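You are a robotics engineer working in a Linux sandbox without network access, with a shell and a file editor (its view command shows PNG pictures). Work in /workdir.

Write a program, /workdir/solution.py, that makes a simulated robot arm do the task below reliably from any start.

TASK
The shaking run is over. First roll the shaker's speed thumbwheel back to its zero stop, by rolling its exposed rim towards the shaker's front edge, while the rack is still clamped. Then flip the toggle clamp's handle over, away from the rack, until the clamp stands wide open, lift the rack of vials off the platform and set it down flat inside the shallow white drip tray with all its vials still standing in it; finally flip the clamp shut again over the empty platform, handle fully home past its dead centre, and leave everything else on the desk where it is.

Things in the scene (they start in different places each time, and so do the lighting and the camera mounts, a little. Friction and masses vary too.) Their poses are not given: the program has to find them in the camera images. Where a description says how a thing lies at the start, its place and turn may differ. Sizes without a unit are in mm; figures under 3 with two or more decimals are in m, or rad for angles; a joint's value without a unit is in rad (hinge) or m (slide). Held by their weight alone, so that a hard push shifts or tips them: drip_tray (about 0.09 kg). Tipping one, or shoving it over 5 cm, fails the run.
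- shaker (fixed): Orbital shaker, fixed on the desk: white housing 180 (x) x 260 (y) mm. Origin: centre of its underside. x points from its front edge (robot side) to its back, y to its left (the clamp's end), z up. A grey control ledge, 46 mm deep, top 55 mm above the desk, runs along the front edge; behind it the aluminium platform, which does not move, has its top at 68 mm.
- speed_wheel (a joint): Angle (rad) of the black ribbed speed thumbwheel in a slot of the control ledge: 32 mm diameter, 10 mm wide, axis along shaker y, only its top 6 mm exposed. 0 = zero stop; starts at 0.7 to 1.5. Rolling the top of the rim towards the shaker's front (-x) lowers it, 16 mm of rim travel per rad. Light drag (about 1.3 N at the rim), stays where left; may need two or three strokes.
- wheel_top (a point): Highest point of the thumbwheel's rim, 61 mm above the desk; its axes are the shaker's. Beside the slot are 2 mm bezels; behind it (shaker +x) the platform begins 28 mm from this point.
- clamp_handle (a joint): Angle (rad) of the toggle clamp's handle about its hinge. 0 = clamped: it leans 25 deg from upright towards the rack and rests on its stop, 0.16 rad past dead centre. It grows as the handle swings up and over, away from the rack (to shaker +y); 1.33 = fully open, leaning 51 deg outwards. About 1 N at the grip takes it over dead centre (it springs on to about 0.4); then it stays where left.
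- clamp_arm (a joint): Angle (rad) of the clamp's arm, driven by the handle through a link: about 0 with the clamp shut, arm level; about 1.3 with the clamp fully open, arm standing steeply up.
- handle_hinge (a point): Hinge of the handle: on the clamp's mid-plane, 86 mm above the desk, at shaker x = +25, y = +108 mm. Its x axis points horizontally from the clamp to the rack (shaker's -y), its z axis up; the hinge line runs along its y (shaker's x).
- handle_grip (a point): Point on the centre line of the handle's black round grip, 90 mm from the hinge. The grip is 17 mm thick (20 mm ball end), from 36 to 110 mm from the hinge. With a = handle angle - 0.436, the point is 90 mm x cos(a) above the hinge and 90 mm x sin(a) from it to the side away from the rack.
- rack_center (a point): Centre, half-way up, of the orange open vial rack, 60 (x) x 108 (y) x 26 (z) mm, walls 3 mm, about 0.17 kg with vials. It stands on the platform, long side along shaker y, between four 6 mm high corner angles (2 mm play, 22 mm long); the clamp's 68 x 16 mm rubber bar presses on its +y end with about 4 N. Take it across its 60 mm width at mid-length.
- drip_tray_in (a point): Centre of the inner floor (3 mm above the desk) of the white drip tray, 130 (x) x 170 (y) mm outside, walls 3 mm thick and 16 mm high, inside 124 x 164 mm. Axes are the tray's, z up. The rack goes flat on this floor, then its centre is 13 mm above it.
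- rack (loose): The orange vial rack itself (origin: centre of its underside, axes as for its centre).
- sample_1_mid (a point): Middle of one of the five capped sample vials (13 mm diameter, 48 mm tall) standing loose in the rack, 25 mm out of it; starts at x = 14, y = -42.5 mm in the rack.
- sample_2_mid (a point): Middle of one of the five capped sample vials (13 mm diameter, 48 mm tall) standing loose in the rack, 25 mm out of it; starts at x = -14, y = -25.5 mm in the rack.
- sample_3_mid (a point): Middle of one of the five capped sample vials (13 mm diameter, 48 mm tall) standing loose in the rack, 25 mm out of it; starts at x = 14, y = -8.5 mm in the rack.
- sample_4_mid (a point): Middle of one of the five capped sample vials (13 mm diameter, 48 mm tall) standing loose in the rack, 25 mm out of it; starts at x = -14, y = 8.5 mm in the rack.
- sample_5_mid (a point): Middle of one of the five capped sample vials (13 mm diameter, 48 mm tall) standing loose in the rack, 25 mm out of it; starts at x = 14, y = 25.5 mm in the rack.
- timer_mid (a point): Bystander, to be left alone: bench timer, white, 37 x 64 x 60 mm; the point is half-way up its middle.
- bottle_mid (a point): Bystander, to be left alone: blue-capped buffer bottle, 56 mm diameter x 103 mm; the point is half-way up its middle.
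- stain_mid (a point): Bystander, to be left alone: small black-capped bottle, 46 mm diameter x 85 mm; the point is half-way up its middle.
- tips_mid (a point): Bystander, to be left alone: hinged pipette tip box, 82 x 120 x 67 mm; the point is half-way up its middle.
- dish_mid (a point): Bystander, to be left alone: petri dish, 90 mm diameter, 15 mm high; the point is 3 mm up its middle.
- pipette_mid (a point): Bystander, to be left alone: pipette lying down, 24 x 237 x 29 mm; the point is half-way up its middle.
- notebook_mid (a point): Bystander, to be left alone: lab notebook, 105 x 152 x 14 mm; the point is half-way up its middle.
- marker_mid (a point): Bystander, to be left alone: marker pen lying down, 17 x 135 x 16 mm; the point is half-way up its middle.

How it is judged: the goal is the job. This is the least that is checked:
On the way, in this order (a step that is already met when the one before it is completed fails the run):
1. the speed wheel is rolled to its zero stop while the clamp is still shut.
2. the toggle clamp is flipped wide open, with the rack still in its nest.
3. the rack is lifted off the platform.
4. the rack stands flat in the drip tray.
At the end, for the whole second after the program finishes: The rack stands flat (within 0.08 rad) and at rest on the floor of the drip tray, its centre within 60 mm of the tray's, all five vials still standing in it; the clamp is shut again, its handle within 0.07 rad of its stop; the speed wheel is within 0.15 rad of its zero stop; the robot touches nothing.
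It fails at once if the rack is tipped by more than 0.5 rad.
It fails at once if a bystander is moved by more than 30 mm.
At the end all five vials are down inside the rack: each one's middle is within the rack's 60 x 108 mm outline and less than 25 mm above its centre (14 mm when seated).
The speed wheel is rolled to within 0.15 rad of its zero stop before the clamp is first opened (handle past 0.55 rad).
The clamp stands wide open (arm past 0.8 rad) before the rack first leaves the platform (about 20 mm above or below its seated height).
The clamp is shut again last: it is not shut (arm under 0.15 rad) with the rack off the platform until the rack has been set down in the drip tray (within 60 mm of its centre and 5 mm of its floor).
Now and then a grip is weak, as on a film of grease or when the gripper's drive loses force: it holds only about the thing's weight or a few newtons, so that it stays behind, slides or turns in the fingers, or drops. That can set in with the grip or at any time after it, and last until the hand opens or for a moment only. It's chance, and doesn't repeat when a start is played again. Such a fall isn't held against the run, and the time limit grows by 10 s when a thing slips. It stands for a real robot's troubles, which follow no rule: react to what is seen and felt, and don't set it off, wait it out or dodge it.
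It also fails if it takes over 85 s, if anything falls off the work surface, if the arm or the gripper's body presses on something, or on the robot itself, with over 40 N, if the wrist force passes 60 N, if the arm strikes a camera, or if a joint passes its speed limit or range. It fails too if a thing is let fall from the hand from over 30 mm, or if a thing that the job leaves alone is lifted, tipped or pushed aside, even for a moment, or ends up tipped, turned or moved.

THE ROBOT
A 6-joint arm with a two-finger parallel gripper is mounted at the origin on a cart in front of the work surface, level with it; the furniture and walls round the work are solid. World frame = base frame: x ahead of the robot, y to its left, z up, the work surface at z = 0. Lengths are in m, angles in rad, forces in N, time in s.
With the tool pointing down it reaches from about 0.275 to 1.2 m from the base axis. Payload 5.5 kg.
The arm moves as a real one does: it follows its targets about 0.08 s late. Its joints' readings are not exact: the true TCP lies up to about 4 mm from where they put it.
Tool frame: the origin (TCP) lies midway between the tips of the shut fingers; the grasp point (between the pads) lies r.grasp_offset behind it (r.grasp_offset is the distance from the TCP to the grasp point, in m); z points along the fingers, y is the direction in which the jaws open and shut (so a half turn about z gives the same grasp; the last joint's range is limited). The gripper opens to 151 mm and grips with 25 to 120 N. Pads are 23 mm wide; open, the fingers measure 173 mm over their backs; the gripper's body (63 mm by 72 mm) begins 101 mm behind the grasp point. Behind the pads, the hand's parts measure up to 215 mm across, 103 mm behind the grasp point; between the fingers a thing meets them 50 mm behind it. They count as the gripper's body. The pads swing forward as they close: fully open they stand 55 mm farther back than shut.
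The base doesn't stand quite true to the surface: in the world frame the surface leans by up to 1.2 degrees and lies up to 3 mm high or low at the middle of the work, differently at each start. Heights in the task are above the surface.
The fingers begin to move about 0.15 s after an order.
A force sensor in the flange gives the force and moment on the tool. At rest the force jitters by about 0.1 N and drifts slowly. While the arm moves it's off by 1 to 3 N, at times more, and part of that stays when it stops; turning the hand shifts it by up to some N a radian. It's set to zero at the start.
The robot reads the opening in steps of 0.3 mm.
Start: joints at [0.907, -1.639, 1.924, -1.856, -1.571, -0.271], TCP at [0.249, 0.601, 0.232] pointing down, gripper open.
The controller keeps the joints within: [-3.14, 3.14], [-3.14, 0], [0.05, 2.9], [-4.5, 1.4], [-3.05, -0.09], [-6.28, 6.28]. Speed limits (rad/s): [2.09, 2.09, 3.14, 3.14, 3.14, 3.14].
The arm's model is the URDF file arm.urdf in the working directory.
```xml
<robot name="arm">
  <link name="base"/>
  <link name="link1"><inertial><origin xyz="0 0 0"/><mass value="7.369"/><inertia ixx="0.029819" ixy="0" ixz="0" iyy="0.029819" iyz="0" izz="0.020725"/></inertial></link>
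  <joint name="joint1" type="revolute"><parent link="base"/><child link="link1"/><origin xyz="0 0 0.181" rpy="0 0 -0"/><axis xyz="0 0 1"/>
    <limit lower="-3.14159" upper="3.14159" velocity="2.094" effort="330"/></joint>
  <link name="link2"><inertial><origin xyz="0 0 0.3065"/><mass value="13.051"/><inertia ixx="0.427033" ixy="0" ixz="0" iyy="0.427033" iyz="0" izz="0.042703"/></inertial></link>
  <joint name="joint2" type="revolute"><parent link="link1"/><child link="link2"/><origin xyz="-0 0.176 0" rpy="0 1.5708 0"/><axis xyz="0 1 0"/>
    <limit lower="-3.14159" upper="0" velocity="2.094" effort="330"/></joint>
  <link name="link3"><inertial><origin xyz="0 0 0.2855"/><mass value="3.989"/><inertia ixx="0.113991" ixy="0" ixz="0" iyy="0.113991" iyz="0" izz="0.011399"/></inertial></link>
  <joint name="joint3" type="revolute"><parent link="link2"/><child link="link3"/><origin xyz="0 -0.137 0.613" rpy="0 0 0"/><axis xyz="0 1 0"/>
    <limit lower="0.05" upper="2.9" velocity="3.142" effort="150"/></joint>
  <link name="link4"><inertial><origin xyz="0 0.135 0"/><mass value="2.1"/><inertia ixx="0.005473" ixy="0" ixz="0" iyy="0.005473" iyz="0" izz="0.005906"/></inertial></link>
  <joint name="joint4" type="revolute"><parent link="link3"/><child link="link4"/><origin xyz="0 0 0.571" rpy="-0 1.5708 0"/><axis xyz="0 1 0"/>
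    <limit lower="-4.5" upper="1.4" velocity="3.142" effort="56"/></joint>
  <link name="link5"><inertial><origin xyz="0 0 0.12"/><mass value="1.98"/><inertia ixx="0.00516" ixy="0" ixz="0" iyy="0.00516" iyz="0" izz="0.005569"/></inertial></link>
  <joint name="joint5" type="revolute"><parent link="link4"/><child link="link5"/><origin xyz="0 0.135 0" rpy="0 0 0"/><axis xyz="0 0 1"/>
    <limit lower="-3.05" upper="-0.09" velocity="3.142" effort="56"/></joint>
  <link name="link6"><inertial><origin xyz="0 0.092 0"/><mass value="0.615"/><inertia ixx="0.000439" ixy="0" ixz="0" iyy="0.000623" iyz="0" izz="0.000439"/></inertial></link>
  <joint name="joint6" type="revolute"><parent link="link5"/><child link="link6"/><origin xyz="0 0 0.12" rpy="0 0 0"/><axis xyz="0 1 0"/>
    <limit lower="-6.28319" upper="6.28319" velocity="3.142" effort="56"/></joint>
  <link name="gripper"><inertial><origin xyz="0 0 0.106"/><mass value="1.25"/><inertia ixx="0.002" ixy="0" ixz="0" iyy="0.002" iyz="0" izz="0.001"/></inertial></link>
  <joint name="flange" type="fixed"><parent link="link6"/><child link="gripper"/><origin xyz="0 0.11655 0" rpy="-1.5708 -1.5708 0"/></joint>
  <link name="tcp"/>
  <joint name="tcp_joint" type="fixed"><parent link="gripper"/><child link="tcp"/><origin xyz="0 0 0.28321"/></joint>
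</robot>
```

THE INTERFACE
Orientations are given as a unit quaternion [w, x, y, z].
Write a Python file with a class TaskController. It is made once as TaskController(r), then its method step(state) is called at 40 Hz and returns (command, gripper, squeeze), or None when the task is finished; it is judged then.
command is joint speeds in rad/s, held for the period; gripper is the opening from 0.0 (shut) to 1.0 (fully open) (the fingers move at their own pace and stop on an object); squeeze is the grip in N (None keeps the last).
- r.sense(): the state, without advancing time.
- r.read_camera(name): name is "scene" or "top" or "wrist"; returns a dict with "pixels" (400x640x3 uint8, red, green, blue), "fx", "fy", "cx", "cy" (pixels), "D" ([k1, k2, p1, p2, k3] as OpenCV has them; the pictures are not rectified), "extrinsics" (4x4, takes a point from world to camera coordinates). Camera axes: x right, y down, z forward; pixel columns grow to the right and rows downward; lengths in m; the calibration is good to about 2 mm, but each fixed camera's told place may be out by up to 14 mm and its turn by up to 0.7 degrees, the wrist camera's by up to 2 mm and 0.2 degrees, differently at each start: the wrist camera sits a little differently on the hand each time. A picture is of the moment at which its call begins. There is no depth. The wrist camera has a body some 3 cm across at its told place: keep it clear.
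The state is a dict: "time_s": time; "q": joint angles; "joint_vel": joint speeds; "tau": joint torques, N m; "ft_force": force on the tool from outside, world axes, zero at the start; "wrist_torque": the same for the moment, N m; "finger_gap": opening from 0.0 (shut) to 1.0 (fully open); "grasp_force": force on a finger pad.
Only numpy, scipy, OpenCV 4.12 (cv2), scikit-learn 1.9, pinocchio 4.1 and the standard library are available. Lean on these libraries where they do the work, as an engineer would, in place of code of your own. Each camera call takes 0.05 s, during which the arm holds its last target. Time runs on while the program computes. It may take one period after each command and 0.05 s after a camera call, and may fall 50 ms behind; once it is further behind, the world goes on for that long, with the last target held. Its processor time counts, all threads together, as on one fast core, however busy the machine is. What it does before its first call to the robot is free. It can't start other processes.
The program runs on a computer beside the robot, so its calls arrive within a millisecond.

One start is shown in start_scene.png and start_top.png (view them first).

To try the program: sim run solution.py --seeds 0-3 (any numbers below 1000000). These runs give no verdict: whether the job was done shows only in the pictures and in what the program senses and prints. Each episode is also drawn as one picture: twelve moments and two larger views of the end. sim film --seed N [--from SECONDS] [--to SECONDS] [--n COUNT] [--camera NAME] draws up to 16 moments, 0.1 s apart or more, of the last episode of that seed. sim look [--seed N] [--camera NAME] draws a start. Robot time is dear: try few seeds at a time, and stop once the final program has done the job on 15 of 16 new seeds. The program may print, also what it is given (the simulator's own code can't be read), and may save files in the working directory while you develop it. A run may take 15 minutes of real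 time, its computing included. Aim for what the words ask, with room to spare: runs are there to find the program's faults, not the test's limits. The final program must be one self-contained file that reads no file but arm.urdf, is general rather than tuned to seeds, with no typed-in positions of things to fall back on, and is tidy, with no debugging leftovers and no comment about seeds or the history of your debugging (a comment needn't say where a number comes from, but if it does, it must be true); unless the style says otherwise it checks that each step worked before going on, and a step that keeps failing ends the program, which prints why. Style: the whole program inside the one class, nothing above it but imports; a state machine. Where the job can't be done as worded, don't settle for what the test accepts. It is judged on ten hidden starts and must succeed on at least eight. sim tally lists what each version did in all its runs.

View /workdir/start_scene.png

View /workdir/start_top.png

```bash
cd /workdir; ls -la; sim --help; sim run --help; sim look --help; sim film --help; nproc; python -V
```

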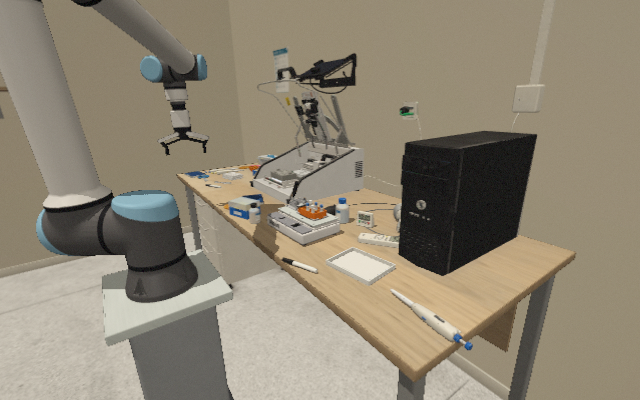

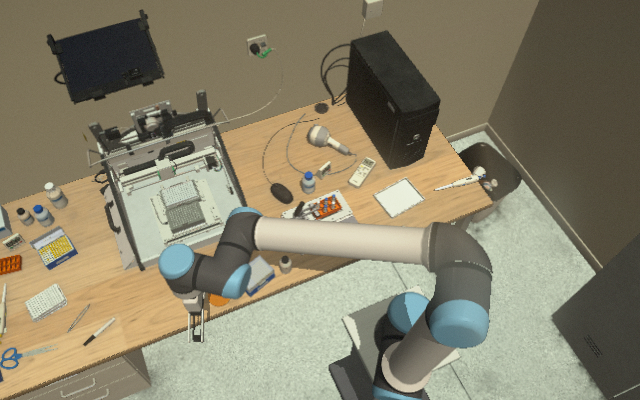

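```text
total 824
drwxr-xr-x  3 agent agent   4096 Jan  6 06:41 .
drwxr-xr-x 23 root  root    4096 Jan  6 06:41 ..
-rw-r--r--  1 agent agent   2863 Jan  1  1970 arm.urdf
drwxr-xr-x  2 agent agent   4096 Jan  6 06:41 pics
-rw-r--r--  1 agent agent 385503 Jan  1  1970 start_scene.png
-rw-r--r--  1 agent agent 434771 Jan  1  1970 start_top.png
usage: sim [-h] {run,look,film,tally} ...

positional arguments:
  {run,look,film,tally}

options:
  -h, --help            show this help message and exit
usage: sim run [-h] [--seeds SEEDS] [--film] program

positional arguments:
  program

options:
  -h, --help     show this help message and exit
  --seeds SEEDS
  --film
usage: sim look [-h] [--seed SEED] [--camera CAMERA]

options:
  -h, --help       show this help message and exit
  --seed SEED
  --camera CAMERA
usage: sim film [-h] [--seed SEED] [--from START] [--to STOP] [--n N]
                [--camera CAMERA]

options:
  -h, --help       show this help message and exit
  --seed SEED
  --from START
  --to STOP
  --n N
  --camera CAMERA
4
Python 3.13.15
```

```bash
cd /workdir; for s in 1 2 3 4 5 6; do sim look --seed $s --camera top; sim look --seed $s --camera scene; done; sim look --seed 1 --camera wrist; ls pics; python -c "import matplotlib, mujoco"
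```

```text
picture: /workdir/pics/look_1.png
picture: /workdir/pics/look_2.png
picture: /workdir/pics/look_3.png
picture: /workdir/pics/look_4.png
picture: /workdir/pics/look_5.png
picture: /workdir/pics/look_6.png
picture: /workdir/pics/look_7.png
picture: /workdir/pics/look_8.png
picture: /workdir/pics/look_9.png
picture: /workdir/pics/look_10.png
picture: /workdir/pics/look_11.png
picture: /workdir/pics/look_12.png
picture: /workdir/pics/look_13.png
look_1.png
look_10.png
look_11.png
look_12.png
look_13.png
look_2.png
look_3.png
look_4.png
look_5.png
look_6.png
look_7.png
look_8.png
look_9.png
Traceback (most recent call last):
  File "<string>", line 1, in <module>
    import matplotlib, mujoco
ModuleNotFoundError: No module named 'matplotlib'
```

```bash
cd /workdir; python -c "
import cv2,numpy as np
I=[cv2.imread(f'pics/look_{i}.png') for i in range(1,14)]
print([i.shape for i in I])
cv2.imwrite('a.png',np.vstack([np.hstack([I[0],I[2]]),np.hstack([I[4],I[6]]),np.hstack([I[8],I[10]])]))
cv2.imwrite('b.png',np.vstack([np.hstack([I[1],I[3]]),np.hstack([I[5],I[7]]),np.hstack([I[9],I[11]])]))
"
```

View /workdir/a.png

View /workdir/b.png

View /workdir/pics/look_13.png

```text
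[(400, 640, 3), (400, 640, 3), (400, 640, 3), (400, 640, 3), (400, 640, 3), (400, 640, 3), (400, 640, 3), (400, 640, 3), (400, 640, 3), (400, 640, 3), (400, 640, 3), (400, 640, 3), (400, 640, 3)]
```

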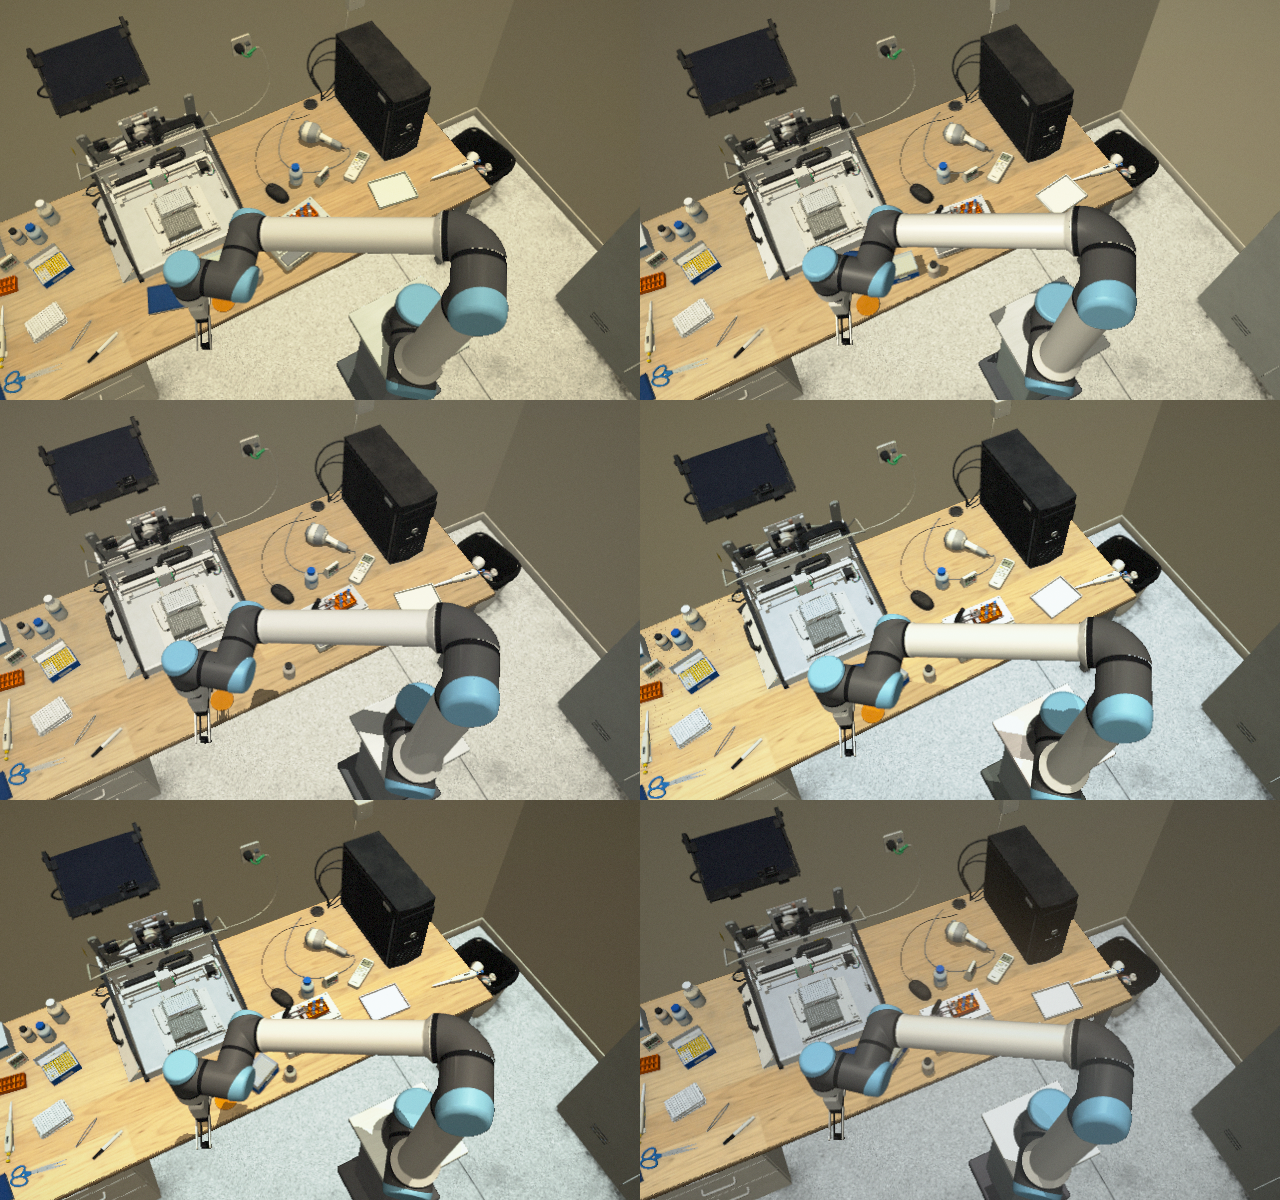

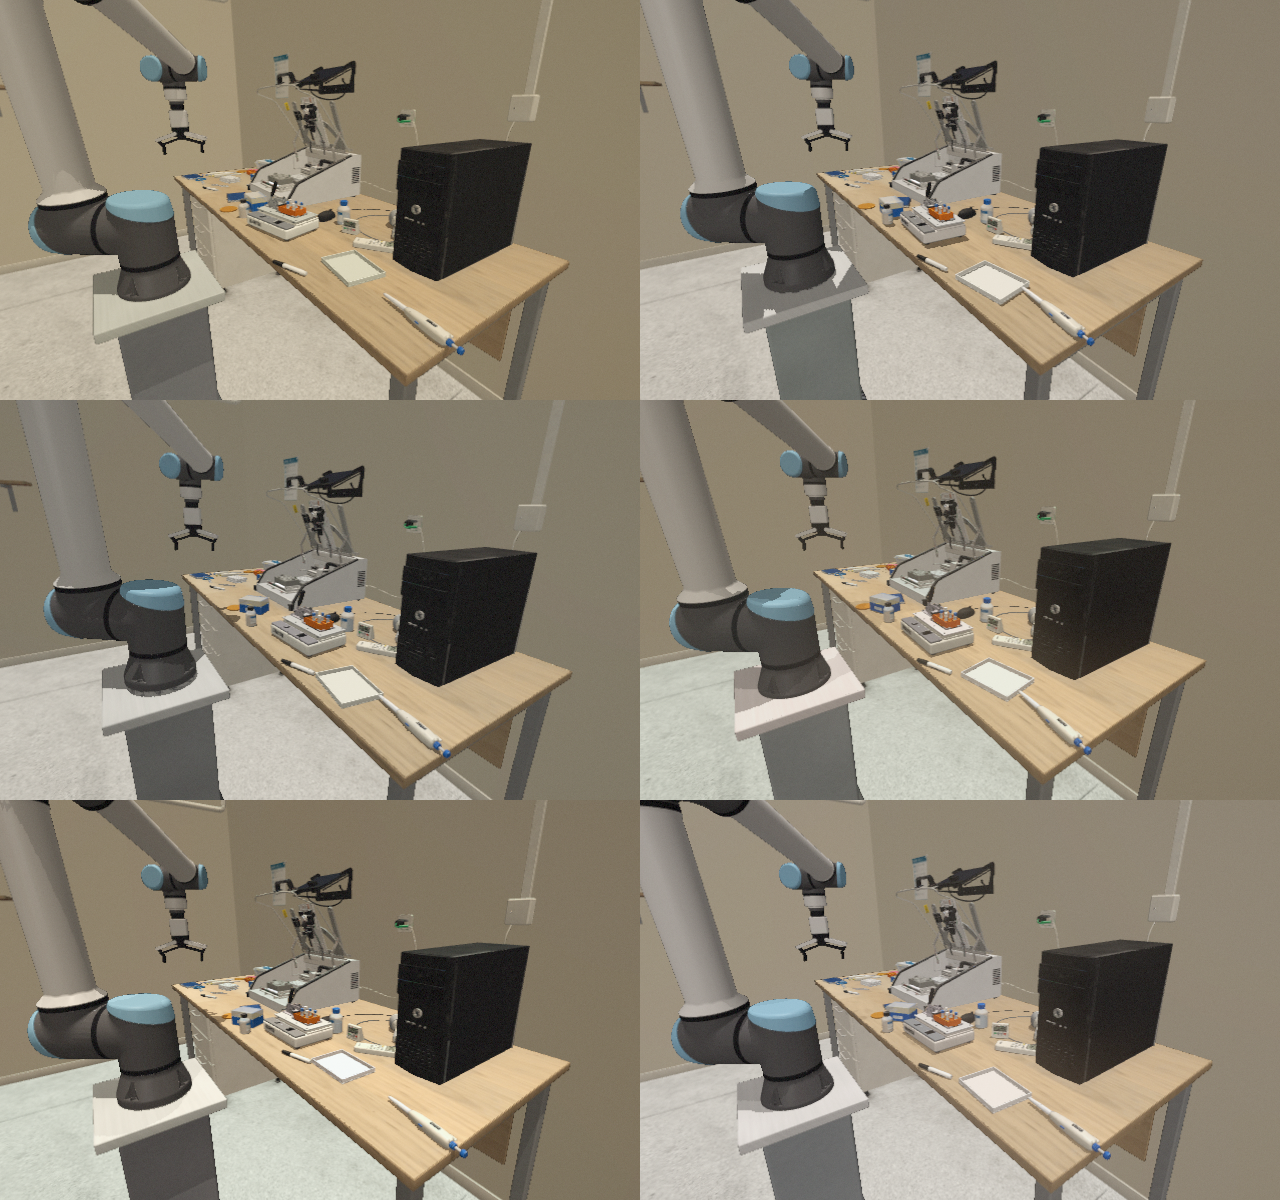

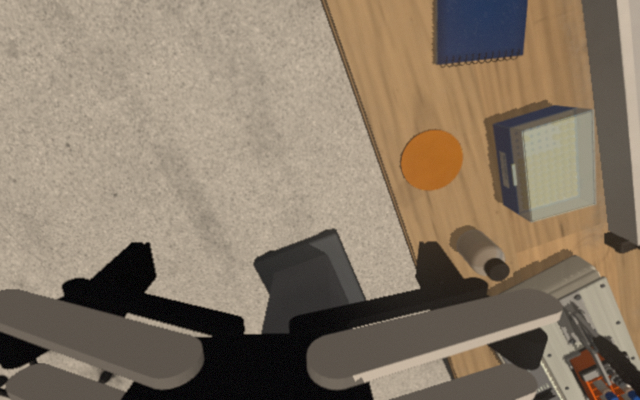

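```bash
cd /workdir; mkdir -p dev data; cat > dev/p0.py <<'E'
import numpy as np, pickle, pinocchio as pin
class TaskController:
    def __init__(s,r):
        s.r=r
        np.set_printoptions(precision=4,suppress=True)
        m=pin.buildModelFromUrdf('arm.urdf');d=m.createData()
        st=r.sense();print(st,r.grasp_offset,[a for a in dir(r) if a[0]!='_'])
        pin.framesForwardKinematics(m,d,np.array(st['q']));T=d.oMf[m.getFrameId('tcp')].homogeneous
        print(T)
        o={}
        for n in('scene','top','wrist'):
            c=r.read_camera(n);o[n]=c
            print(n,{k:v for k,v in c.items() if k not in('pixels','extrinsics')});print(np.linalg.inv(c['extrinsics']))
        print(np.linalg.inv(T)@np.linalg.inv(c['extrinsics']))
        pickle.dump(o,open('data/p0.pkl','wb'))
    def step(s,st): return None
E
sim run dev/p0.py --seeds 1; ls data
```

```text
seed 1: ran (1.45 s)
  peaks (forces smoothed over 0.04 s; joint_speed as a share of its limit): {'wrist_N': 0.04, 'joint_speed': 0.0}
  printed:
    {'time_s': 0.0, 'q': array([ 0.907 , -1.6387,  1.9242, -1.8563, -1.5708, -0.271 ]), 'joint_vel': array([-0.0006,  0.0005, -0.0023, -0.0004,  0.0029,  0.0025]), 'tau': array([ -0.8397, -39.6017, -47.3108,  -4.6151,   0.0272,   0.0504]), 'ft_force': array([0., 0., 0.]), 'wrist_torque': array([0.0129, 0.0086, 0.0048]), 'grasp_force': 0.0, 'finger_gap': 1.0003846153846154} 0.018 ['IKError', 'grasp_offset', 'read_camera', 'sense']
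    [[ 0.3828  0.9238  0.      0.2488]
     [ 0.9238 -0.3828 -0.      0.6005]
     [-0.      0.     -1.      0.232 ]
     [ 0.      0.      0.      1.    ]]
    scene {'fx': 309.98995453818503, 'fy': 309.98995453818503, 'cx': 315.9419596495605, 'cy': 201.52886327343, 'D': array([0.0054, 0.    , 0.    , 0.    , 0.    ])}
    [[ 0.8249 -0.1807  0.5356 -0.0519]
     [-0.565  -0.235   0.7909 -0.9204]
     [-0.0171 -0.955  -0.296   0.4898]
     [ 0.      0.      0.      1.    ]]
    top {'fx': 532.0462706788288, 'fy': 532.0462706788288, 'cx': 314.01838506728427, 'cy': 194.37780783811826, 'D': array([-0.05,  0.  ,  0.  ,  0.  ,  0.  ])}
    [[-0.4711 -0.7482  0.4673 -0.371 ]
     [-0.882   0.4042 -0.2421  0.5722]
     [-0.0077 -0.5262 -0.8503  1.8255]
     [ 0.      0.      0.      1.    ]]
    wrist {'fx': 335.20014136352626, 'fy': 335.20014136352626, 'cx': 318.6009850816304, 'cy': 203.70507219347923, 'D': array([-0.0142,  0.    ,  0.    ,  0.    ,  0.    ])}
    [[ 0.9237 -0.3581 -0.1361  0.3013]
     [-0.3831 -0.8635 -0.3281  0.6833]
     [-0.      0.3552 -0.9348  0.4561]
     [ 0.      0.      0.      1.    ]]
    [[-0.0003 -0.9348 -0.3552  0.0966]
     [ 1.     -0.0003 -0.0002  0.0168]
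     [ 0.     -0.3552  0.9348 -0.2241]
     [ 0.      0.      0.      1.    ]]
1 run
p0.pkl
```

```bash
cd /workdir; cat > dev/p1.py <<'E'
import numpy as np, pickle, pinocchio as pin, cv2, time
from scipy.spatial.transform import Rotation as Ro
class TaskController:
    def __init__(s,r):
        s.r=r
        np.set_printoptions(precision=4,suppress=True)
        s.m=pin.buildModelFromUrdf('arm.urdf');s.d=s.m.createData();s.f=s.m.getFrameId('tcp')
        s.st=r.sense();s.q=np.array(s.st['q']);s.g=1.;s.gen=s.run();s.shots=[]
    def fk(s,q):
        pin.framesForwardKinematics(s.m,s.d,q);return s.d.oMf[s.f].homogeneous.copy()
    def ik(s,p,R):
        q=s.q.copy()
        for i in range(20):
            T=s.fk(q);e=np.r_[p-T[:3,3],pin.log3(R@T[:3,:3].T)]
            if np.abs(e).max()<1e-6:break
            q+=np.linalg.solve(pin.computeFrameJacobian(s.m,s.d,q,s.f,pin.LOCAL_WORLD_ALIGNED),e)
        return q
    def move(s,p,R,T):
        T0=s.fk(s.q);w=pin.log3(R@T0[:3,:3].T);n=int(T*40)
        for i in range(1,n+1):
            u=i/n;u=u**3*(10-15*u+6*u*u)
            yield s.ik(T0[:3,3]+u*(np.array(p)-T0[:3,3]),pin.exp3(w*u)@T0[:3,:3])
        for i in range(12): yield s.q
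    def shot(s,n):
        c=s.r.read_camera(n);c['name']=n;c['T']=s.fk(np.array(s.st['q']));s.shots.append(c);return c
    def down(s,a): return pin.exp3(np.array([0,0,a]))@np.array([[1.,0,0],[0,-1,0],[0,0,-1]])
    def run(s):
        s.shot('top');c=s.shot('scene')
        h=cv2.cvtColor(c['pixels'],cv2.COLOR_RGB2HSV)
        m=cv2.inRange(h,(3,180,70),(13,255,255));n,l,stt,ce=cv2.connectedComponentsWithStats(m)
        u=ce[1+np.argmax(stt[1:,4])];C=np.linalg.inv(c['extrinsics'])
        d=C[:3,:3]@[(u[0]-c['cx'])/c['fx'],(u[1]-c['cy'])/c['fy'],1];p=C[:3,3]+d*(0.082-C[2,3])/d[2];print(u,p,stt[1:,4])
        R=s.down(np.pi/2)
        yield from s.move([p[0]-.03,p[1],.30],R,2.);s.shot('wrist');s.shot('top');s.shot('scene')
        yield from s.move([p[0]-.03,p[1]-.03,.22],R,1.);s.shot('wrist')
        yield from s.move([p[0]-.08,p[1]-.07,.22],R,1.);s.shot('wrist')
        yield from s.move([p[0]-.03,p[1]-.36,.25],R,1.5);s.shot('wrist');s.shot('top')
        R=s.down(0)
        yield from s.move([p[0]-.06,p[1],.22],R,2.);s.shot('wrist')
        s.g=0
        for i in range(8):
            yield from s.move([p[0]-.06,p[1],.30],R,.4 if i==0 else 0);print(s.st['time_s'],s.st['finger_gap'],s.st['grasp_force'],s.st['ft_force'])
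        s.shot('wrist');s.shot('scene')
        pickle.dump(s.shots,open('data/p1_%d.pkl'%(abs(p[0]*1e4)),'wb'))
    def step(s,st):
        s.st=st;q=next(s.gen,None)
        if q is None:return None
        v=(q-s.q)*40;s.q=q.copy();return v,s.g,40
E
sim run dev/p1.py --seeds 1; ls data; python -c "
import pickle,glob,cv2,numpy as np
S=pickle.load(open(glob.glob('data/p1_*')[0],'rb'))
W=[c['pixels'][...,::-1] for c in S if c['name']=='wrist']
cv2.imwrite('a.png',np.vstack([np.hstack(W[i:i+2]) for i in (0,2,4)]))
cv2.imwrite('b.png',cv2.resize(W[2],None,fx=2.5,fy=2.5,interpolation=cv2.INTER_CUBIC))
"
```

View /workdir/a.png

```text
seed 1: ran (13.7 s)
  peaks (forces smoothed over 0.04 s; joint_speed as a share of its limit): {'wrist_N': 4.32, 'joint_speed': 0.66}
  printed:
    [291.3865 210.6196] [0.5358 0.1273 0.082 ] [ 21 163]
    10.2 0.42815649867374006 0.0 [-2.6951 -0.4083 -0.1961]
    10.5 0.10957559681697614 0.0 [-3.1371 -0.2558 -0.2206]
    10.8 0.0 0.0 [-3.1117 -0.3471 -0.2268]
    11.1 -0.0 0.0 [-2.8579 -0.3165  0.0007]
    11.4 -0.0 0.0 [-2.8276 -0.1636  0.0628]
    11.7 0.0 0.0 [-2.9457 -0.4925 -0.0953]
    12.0 0.0 0.0 [-2.6627 -0.6962 -0.516 ]
    12.3 0.0 0.0 [-2.9008  0.2    -0.1368]
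seed 1 drawn, picture: /workdir/pics/film_2_1.png
1 run
p0.pkl
p1_5358.pkl
```

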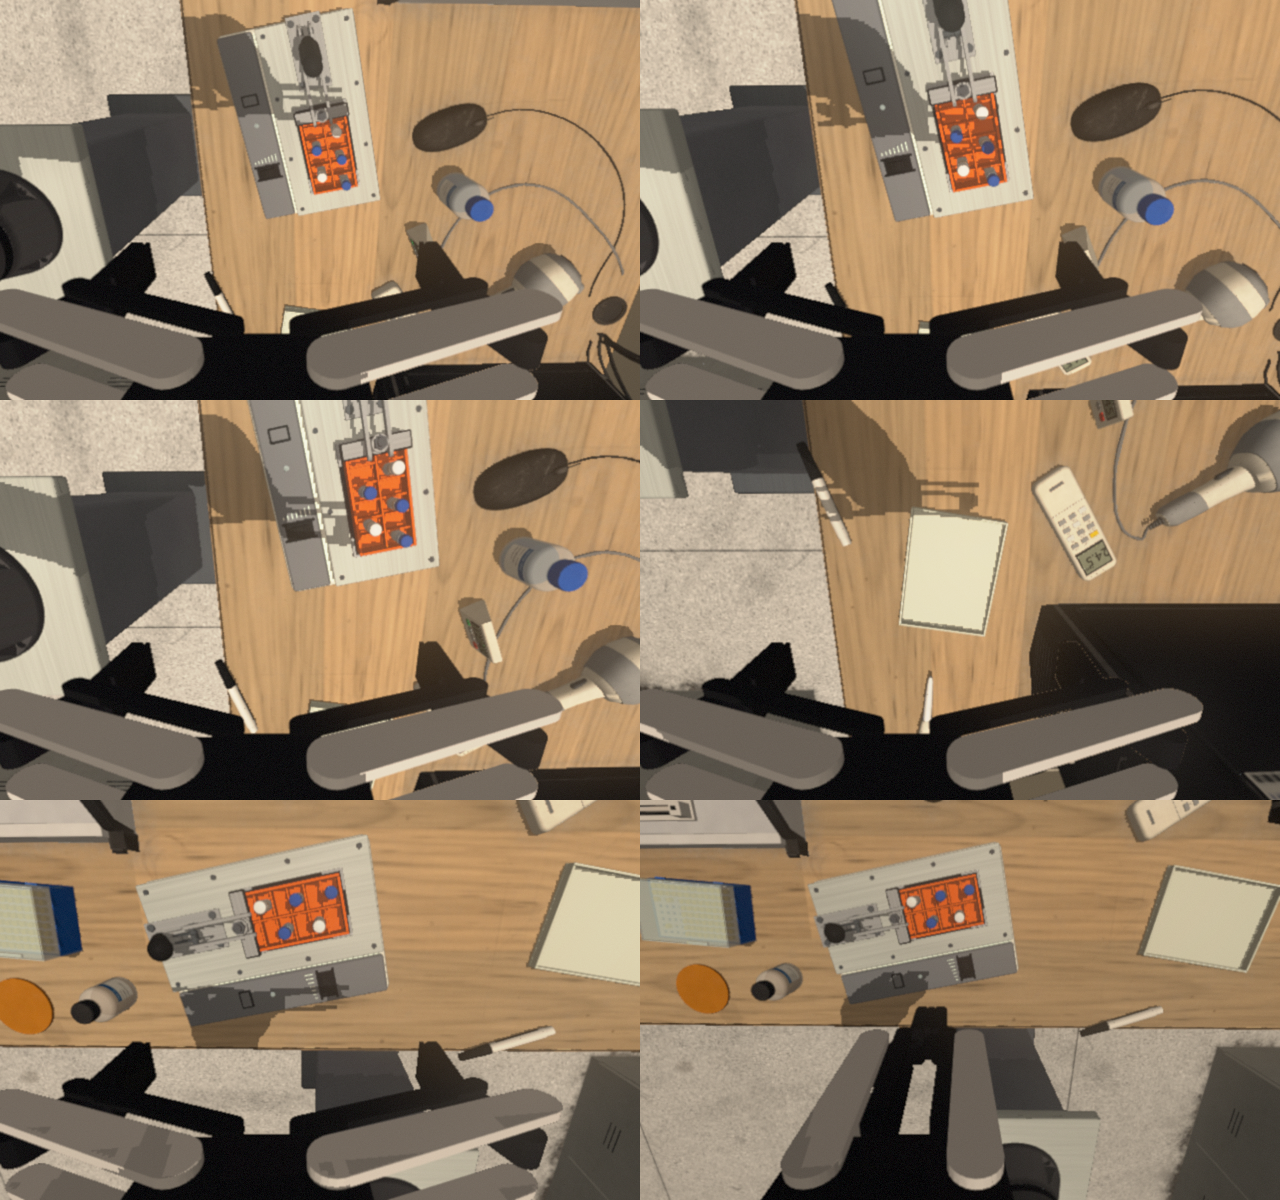

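```bash
cd /workdir; cat > dev/u.py <<'E'
import pickle,glob,cv2,numpy as np
np.set_printoptions(precision=4,suppress=True,linewidth=160)
def K(c): return np.array([[c['fx'],0,c['cx']],[0,c['fy'],c['cy']],[0,0,1]])
def proj(c,P):
    E=c['extrinsics'];Q=np.asarray(P,float).reshape(-1,3)@E[:3,:3].T+E[:3,3];x=Q[:,:2]/Q[:,2:];x=x*(1+c['D'][0]*(x*x).sum(1,keepdims=True))
    return x*[c['fx'],c['fy']]+[c['cx'],c['cy']]
def rays(c,uv):
    x=cv2.undistortPoints(np.array(uv,float).reshape(-1,1,2),K(c),c['D']).reshape(-1,2);C=np.linalg.inv(c['extrinsics'])
    return C[:3,3],np.c_[x,np.ones(len(x))]@C[:3,:3].T
def back(c,uv,z):
    o,d=rays(c,uv);return o+d*((z-o[2])/d[:,2:])
E
python -c "
from dev.u import *
S=pickle.load(open(glob.glob('data/p1_*')[0],'rb'))
W=[c['pixels'][...,::-1] for c in S if c['name']=='wrist']
cv2.imwrite('b.png',cv2.resize(W[4][20:240,120:400],None,fx=5,fy=5,interpolation=cv2.INTER_CUBIC))
cv2.imwrite('a.png',cv2.resize(W[1][0:230,180:410],None,fx=5,fy=5,interpolation=cv2.INTER_CUBIC))
cv2.imwrite('c.png',cv2.resize(S[1]['pixels'][160:260,230:340,::-1],None,fx=9,fy=9,interpolation=cv2.INTER_CUBIC))
"
```

View /workdir/a.png

View /workdir/b.png

View /workdir/pics/film_2_1.png

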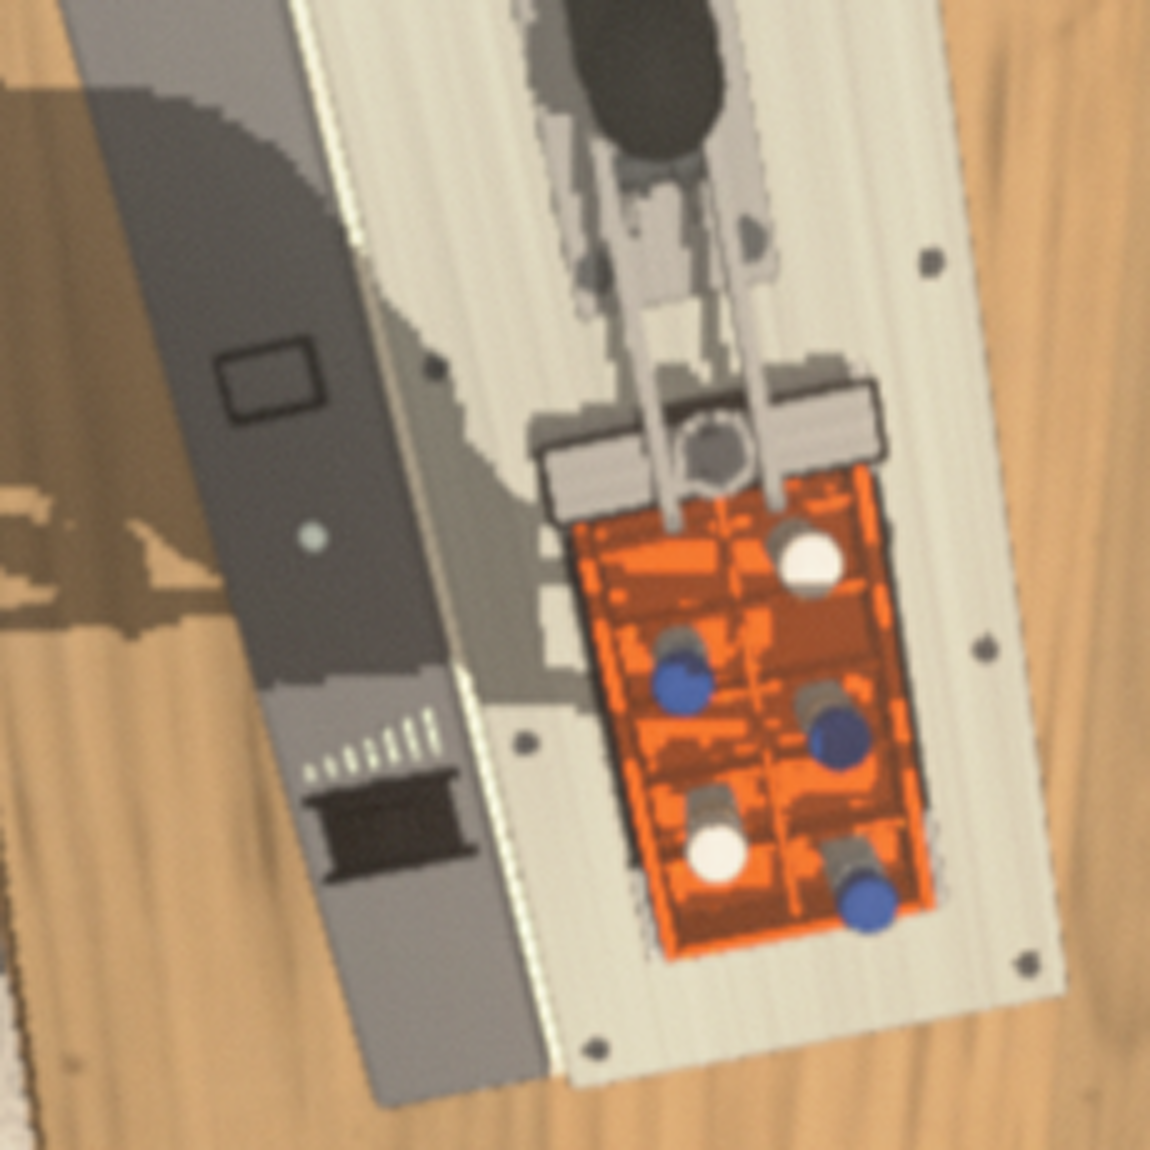

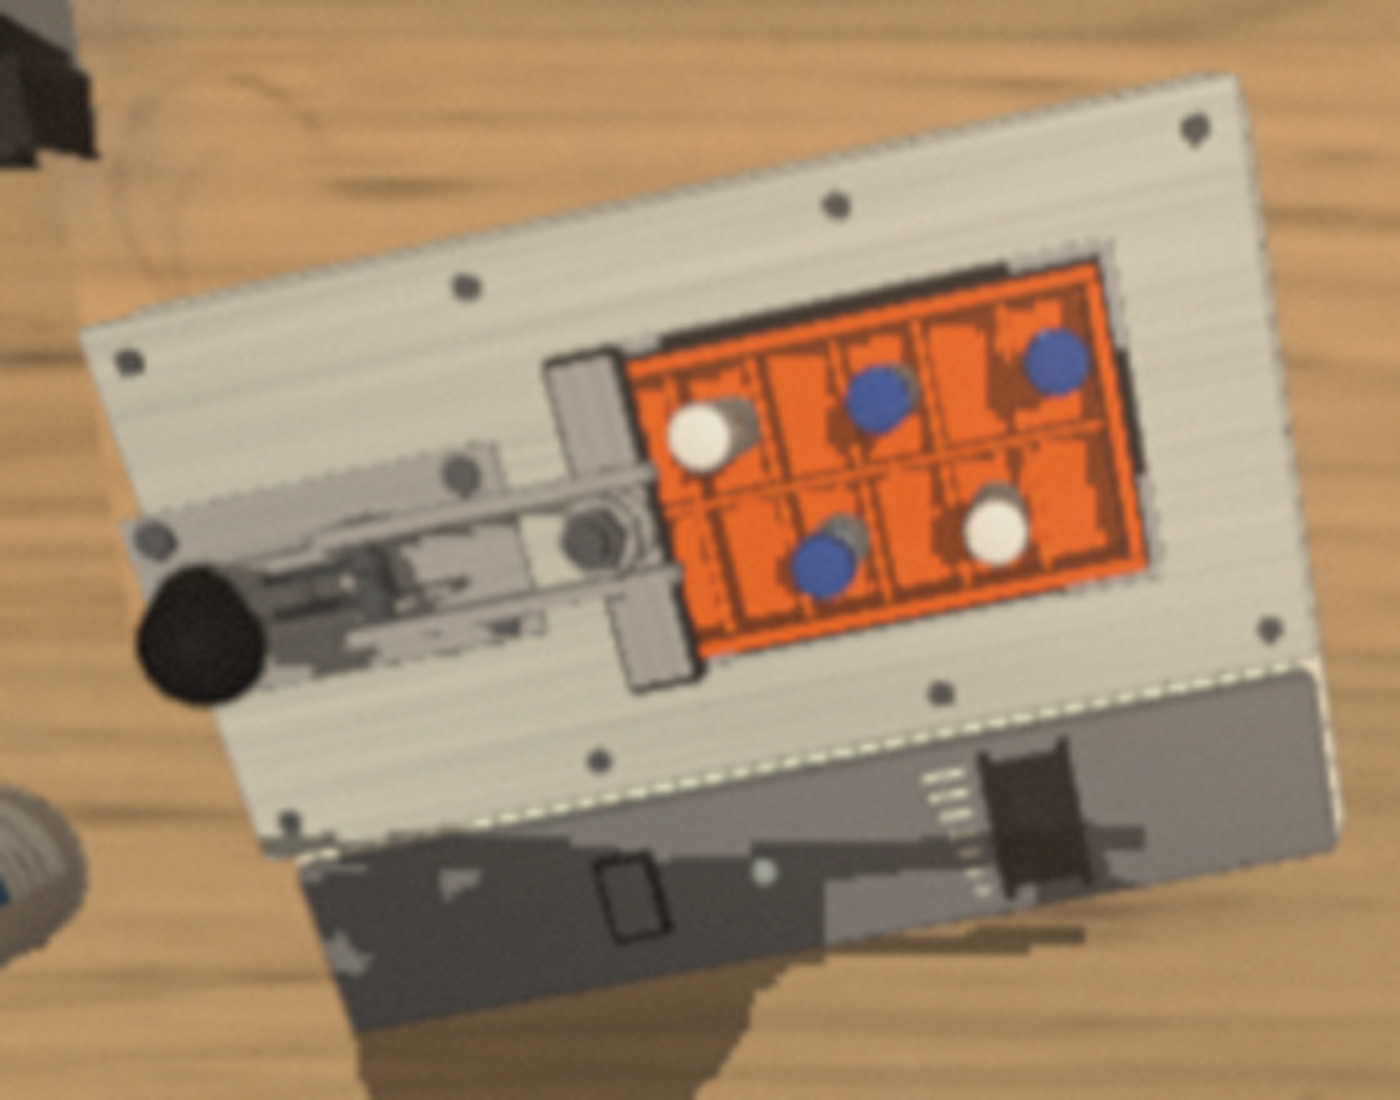

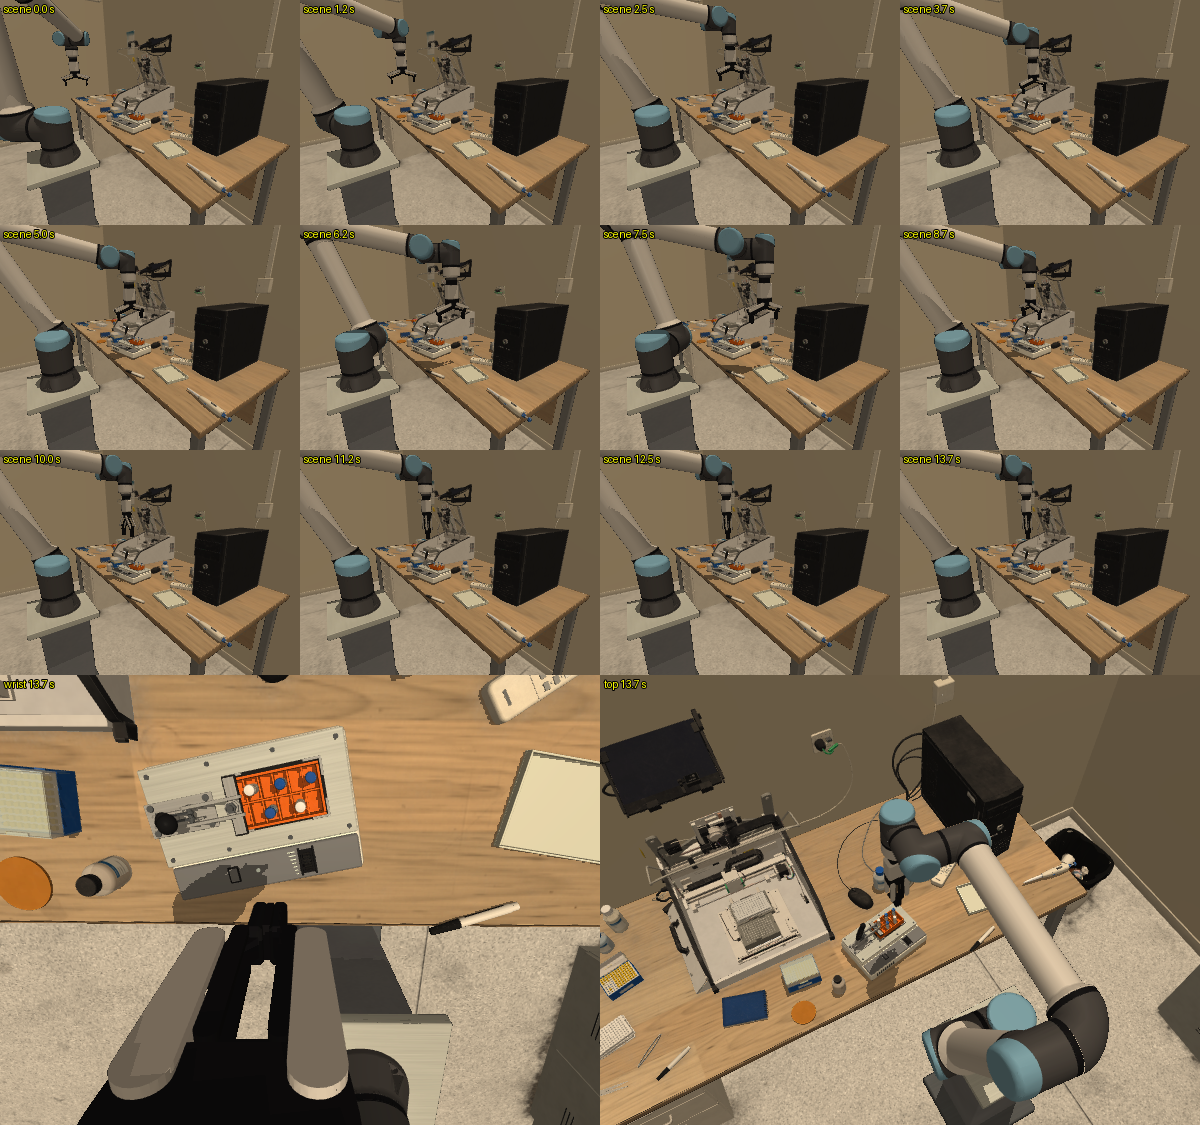

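```bash
cd /workdir; cat > dev/m1.py <<'E'
from u import *
S=pickle.load(open(glob.glob('data/p1_*')[0],'rb'))
W=[c for c in S if c['name']=='wrist']
def px(p): return (np.array(p,float)+.5)/5-.5+[120,20]
scr=px([(128,362),(466,287),(836,205),(1195,128),(290,822),(598,761),(940,693),(1270,629)])
def refine(c,u):
    g=cv2.cvtColor(c['pixels'],cv2.COLOR_RGB2GRAY).astype(np.float32)
    g=cv2.GaussianBlur(g,(0,0),2.5)-cv2.GaussianBlur(g,(0,0),1.)
    x,y=np.round(u).astype(int)
    if not(8<x<630 and 8<y<390):return None
    w=g[y-4:y+5,x-4:x+5];j,i=np.unravel_index(w.argmax(),w.shape);x+=i-4;y+=j-4
    f=lambda a,b,c:.5*(a-c)/(a-2*b+c)
    return np.array([x+f(*g[y,x-1:x+2]),y+f(*g[y-1:y+2,x])])
P=back(W[4],[refine(W[4],u) for u in scr],.068);print(P)
def tri(obs):
    A=np.zeros((3,3));b=np.zeros(3)
    for c,u in obs:
        o,d=rays(c,[u]);d=d[0]/np.linalg.norm(d);M=np.eye(3)-np.outer(d,d);A+=M;b+=M@o
    return np.linalg.solve(A,b)
for idx in([0,1,2],[4,5],[0,1,2,4,5]):
  Q=[]
  for p in P:
    obs=[(W[i],refine(W[i],proj(W[i],p)[0])) for i in idx];obs=[o for o in obs if o[1] is not None]
    q=tri(obs) if len(obs)>1 else p;Q.append(q);print(q,[np.round(proj(c,q)[0]-u,1) for c,u in obs])
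  print()
Q=np.array(Q)
for Q,z in((P,.068),):
  ey=Q[[0,4]].mean(0)-Q[[3,7]].mean(0);ey/=np.linalg.norm(ey);ex=np.cross(ey,[0,0,1]);R=np.c_[ex,ey,[0,0,1]];o=Q.mean(0)-.025*ex;o[2]=0
  print((Q-o)@R)
  for n,u,z in [('plat',[(80,333),(1235,73),(1318,655),(268,855)],.068),('ledge',[(358,1032),(1337,848),(1315,668),(300,872)],.055),('bezel',[(980,750),(1063,738),(1007,897),(1090,885)],.057),('rack',[(1097,260),(1147,568),(628,362),(702,658)],.094),('ball',[(200,637)],.086+.1*np.cos(.436)),('bar',[(545,360),(618,347),(635,693),(703,677)],.104),('caps',[(1056,362),(996,530),(878,400),(825,568),(699,437)],.119)]:
    print(n,(back(W[4],px(u),z)-o)@R)
  im=[]
  for c in (W[4],W[2],W[1]):
   X,Y=np.meshgrid(np.arange(-.1,.1,.0004),np.arange(.14,-.14,-.0004));G=np.stack([X,Y,X*0+.058],-1).reshape(-1,3)@R.T+o
   im.append(cv2.remap(c['pixels'],proj(c,G).reshape(*X.shape,2).astype(np.float32),None,cv2.INTER_CUBIC)[...,::-1])
  cv2.imwrite('a.png',np.hstack(im))
E
python dev/m1.py
```

View /workdir/a.png

```text
[[0.5574 0.2957 0.068 ]
 [0.5721 0.2219 0.068 ]
 [0.5879 0.1432 0.068 ]
 [0.6026 0.0698 0.068 ]
 [0.4544 0.2765 0.068 ]
 [0.469  0.2024 0.068 ]
 [0.4849 0.1229 0.068 ]
 [0.4997 0.0487 0.068 ]]
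[0.5574 0.2957 0.068 ] [array([ 1.4, -5. ])]
[0.5694 0.217  0.0808] [array([0., 0.]), array([-0., -0.])]
[0.586  0.1391 0.0714] [array([ 0. , -0.3]), array([-0.3,  0.2]), array([0.2, 0.1])]
[0.6004 0.0661 0.0712] [array([ 0. , -0.4]), array([-0.3,  0.2]), array([0.3, 0.3])]
[0.4544 0.2765 0.068 ] [array([ 0.4, -5.8])]
[0.4691 0.1969 0.076 ] [array([ 0. , -0.3]), array([-0.2,  0.4]), array([ 0.2, -0. ])]
[0.4845 0.1189 0.0739] [array([ 0.2, -0.2]), array([-0.3,  0.3]), array([0., 0.])]
[0.4989 0.0462 0.0754] [array([ 0.2, -0.2]), array([-0.3,  0.2]), array([0.1, 0.1])]

[0.5573 0.2933 0.0728] [array([0.1, 0.3]), array([-0. , -0.2])]
[0.5719 0.2209 0.0715] [array([0. , 0.2]), array([-0. , -0.2])]
[0.5867 0.1412 0.0922] [array([-0.1,  0.2]), array([ 0.1, -0.1])]
[0.6016 0.0706 0.077 ] [array([0.2, 0.2]), array([-0.1, -0.2])]
[0.4557 0.2743 0.0729] [array([0.1, 0.2]), array([-0.1, -0.1])]
[0.4704 0.2008 0.0736] [array([0.2, 0.2]), array([-0.1, -0.1])]
[0.4847 0.1226 0.0673] [array([0.3, 0. ]), array([-0.2, -0. ])]
[0.4979 0.0472 0.0592] [array([-0.,  0.]), array([ 0., -0.])]

[0.5567 0.2893 0.0808] [array([ 1.6, -0.7]), array([0.3, 1.2]), array([0.7, 0.5])]
[0.5707 0.2176 0.081 ] [array([ 1.1, -0.5]), array([ 1.3, -0.7]), array([0.6, 1.6]), array([0.8, 0.9])]
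[0.5858 0.1409 0.0772] [array([ 0.5, -0.8]), array([ 0.5, -0.6]), array([ 1.9, -1.4]), array([1.6, 1.8]), array([1.3, 1.1])]
[0.6001 0.069  0.0771] [array([ 0.5, -1. ]), array([ 0.5, -0.6]), array([ 1.9, -1. ]), array([1.7, 2. ]), array([1.1, 1.2])]
[0.4578 0.2696 0.0834] [array([ 1.6, -0.9]), array([0.3, 1.2]), array([0.6, 0.4])]
[0.4705 0.1979 0.0802] [array([ 0.7, -0.9]), array([ 0.6, -0.6]), array([ 1.6, -1.7]), array([1.5, 1.6]), array([1.1, 0.9])]
[0.4858 0.1209 0.0794] [array([ 0.8, -0.7]), array([ 0.3, -0.5]), array([ 1.4, -1.4]), array([1.5, 1.6]), array([0.9, 0.9])]
[0.5    0.0488 0.0797] [array([ 0.8, -0.8]), array([ 0.4, -0.5]), array([ 1.3, -1.1]), array([1.5, 1.8]), array([0.9, 1. ])]

[[ 0.0774  0.115   0.068 ]
 [ 0.0774  0.0398  0.068 ]
 [ 0.0775 -0.0404  0.068 ]
 [ 0.0775 -0.1153  0.068 ]
 [-0.0274  0.1164  0.068 ]
 [-0.0275  0.0408  0.068 ]
 [-0.0275 -0.0403  0.068 ]
 [-0.0275 -0.116   0.068 ]]
plat [[ 0.0851  0.1234  0.068 ]
 [ 0.0859 -0.1249  0.068 ]
 [-0.0355 -0.1259  0.068 ]
 [-0.0342  0.1243  0.068 ]]
ledge [[-0.0871  0.1249  0.055 ]
 [-0.0869 -0.1262  0.055 ]
 [-0.0415 -0.1267  0.055 ]
 [-0.0431  0.1248  0.055 ]]
bezel [[-0.0451 -0.0457  0.057 ]
 [-0.0461 -0.0656  0.057 ]
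 [-0.0829 -0.0448  0.057 ]
 [-0.0838 -0.0653  0.057 ]]
rack [[ 0.0565 -0.0898  0.094 ]
 [-0.0042 -0.0896  0.094 ]
 [ 0.0562  0.0049  0.094 ]
 [-0.0043  0.0056  0.094 ]]
ball [[0.0291 0.0663 0.1766]]
bar [[ 0.0597  0.0184  0.104 ]
 [ 0.0592  0.0039  0.104 ]
 [-0.007   0.0189  0.104 ]
 [-0.0065  0.0043  0.104 ]]
caps [[ 0.0406 -0.0779  0.119 ]
 [ 0.0129 -0.0611  0.119 ]
 [ 0.0405 -0.0442  0.119 ]
 [ 0.0123 -0.0274  0.119 ]
 [ 0.0406 -0.0099  0.119 ]]
```

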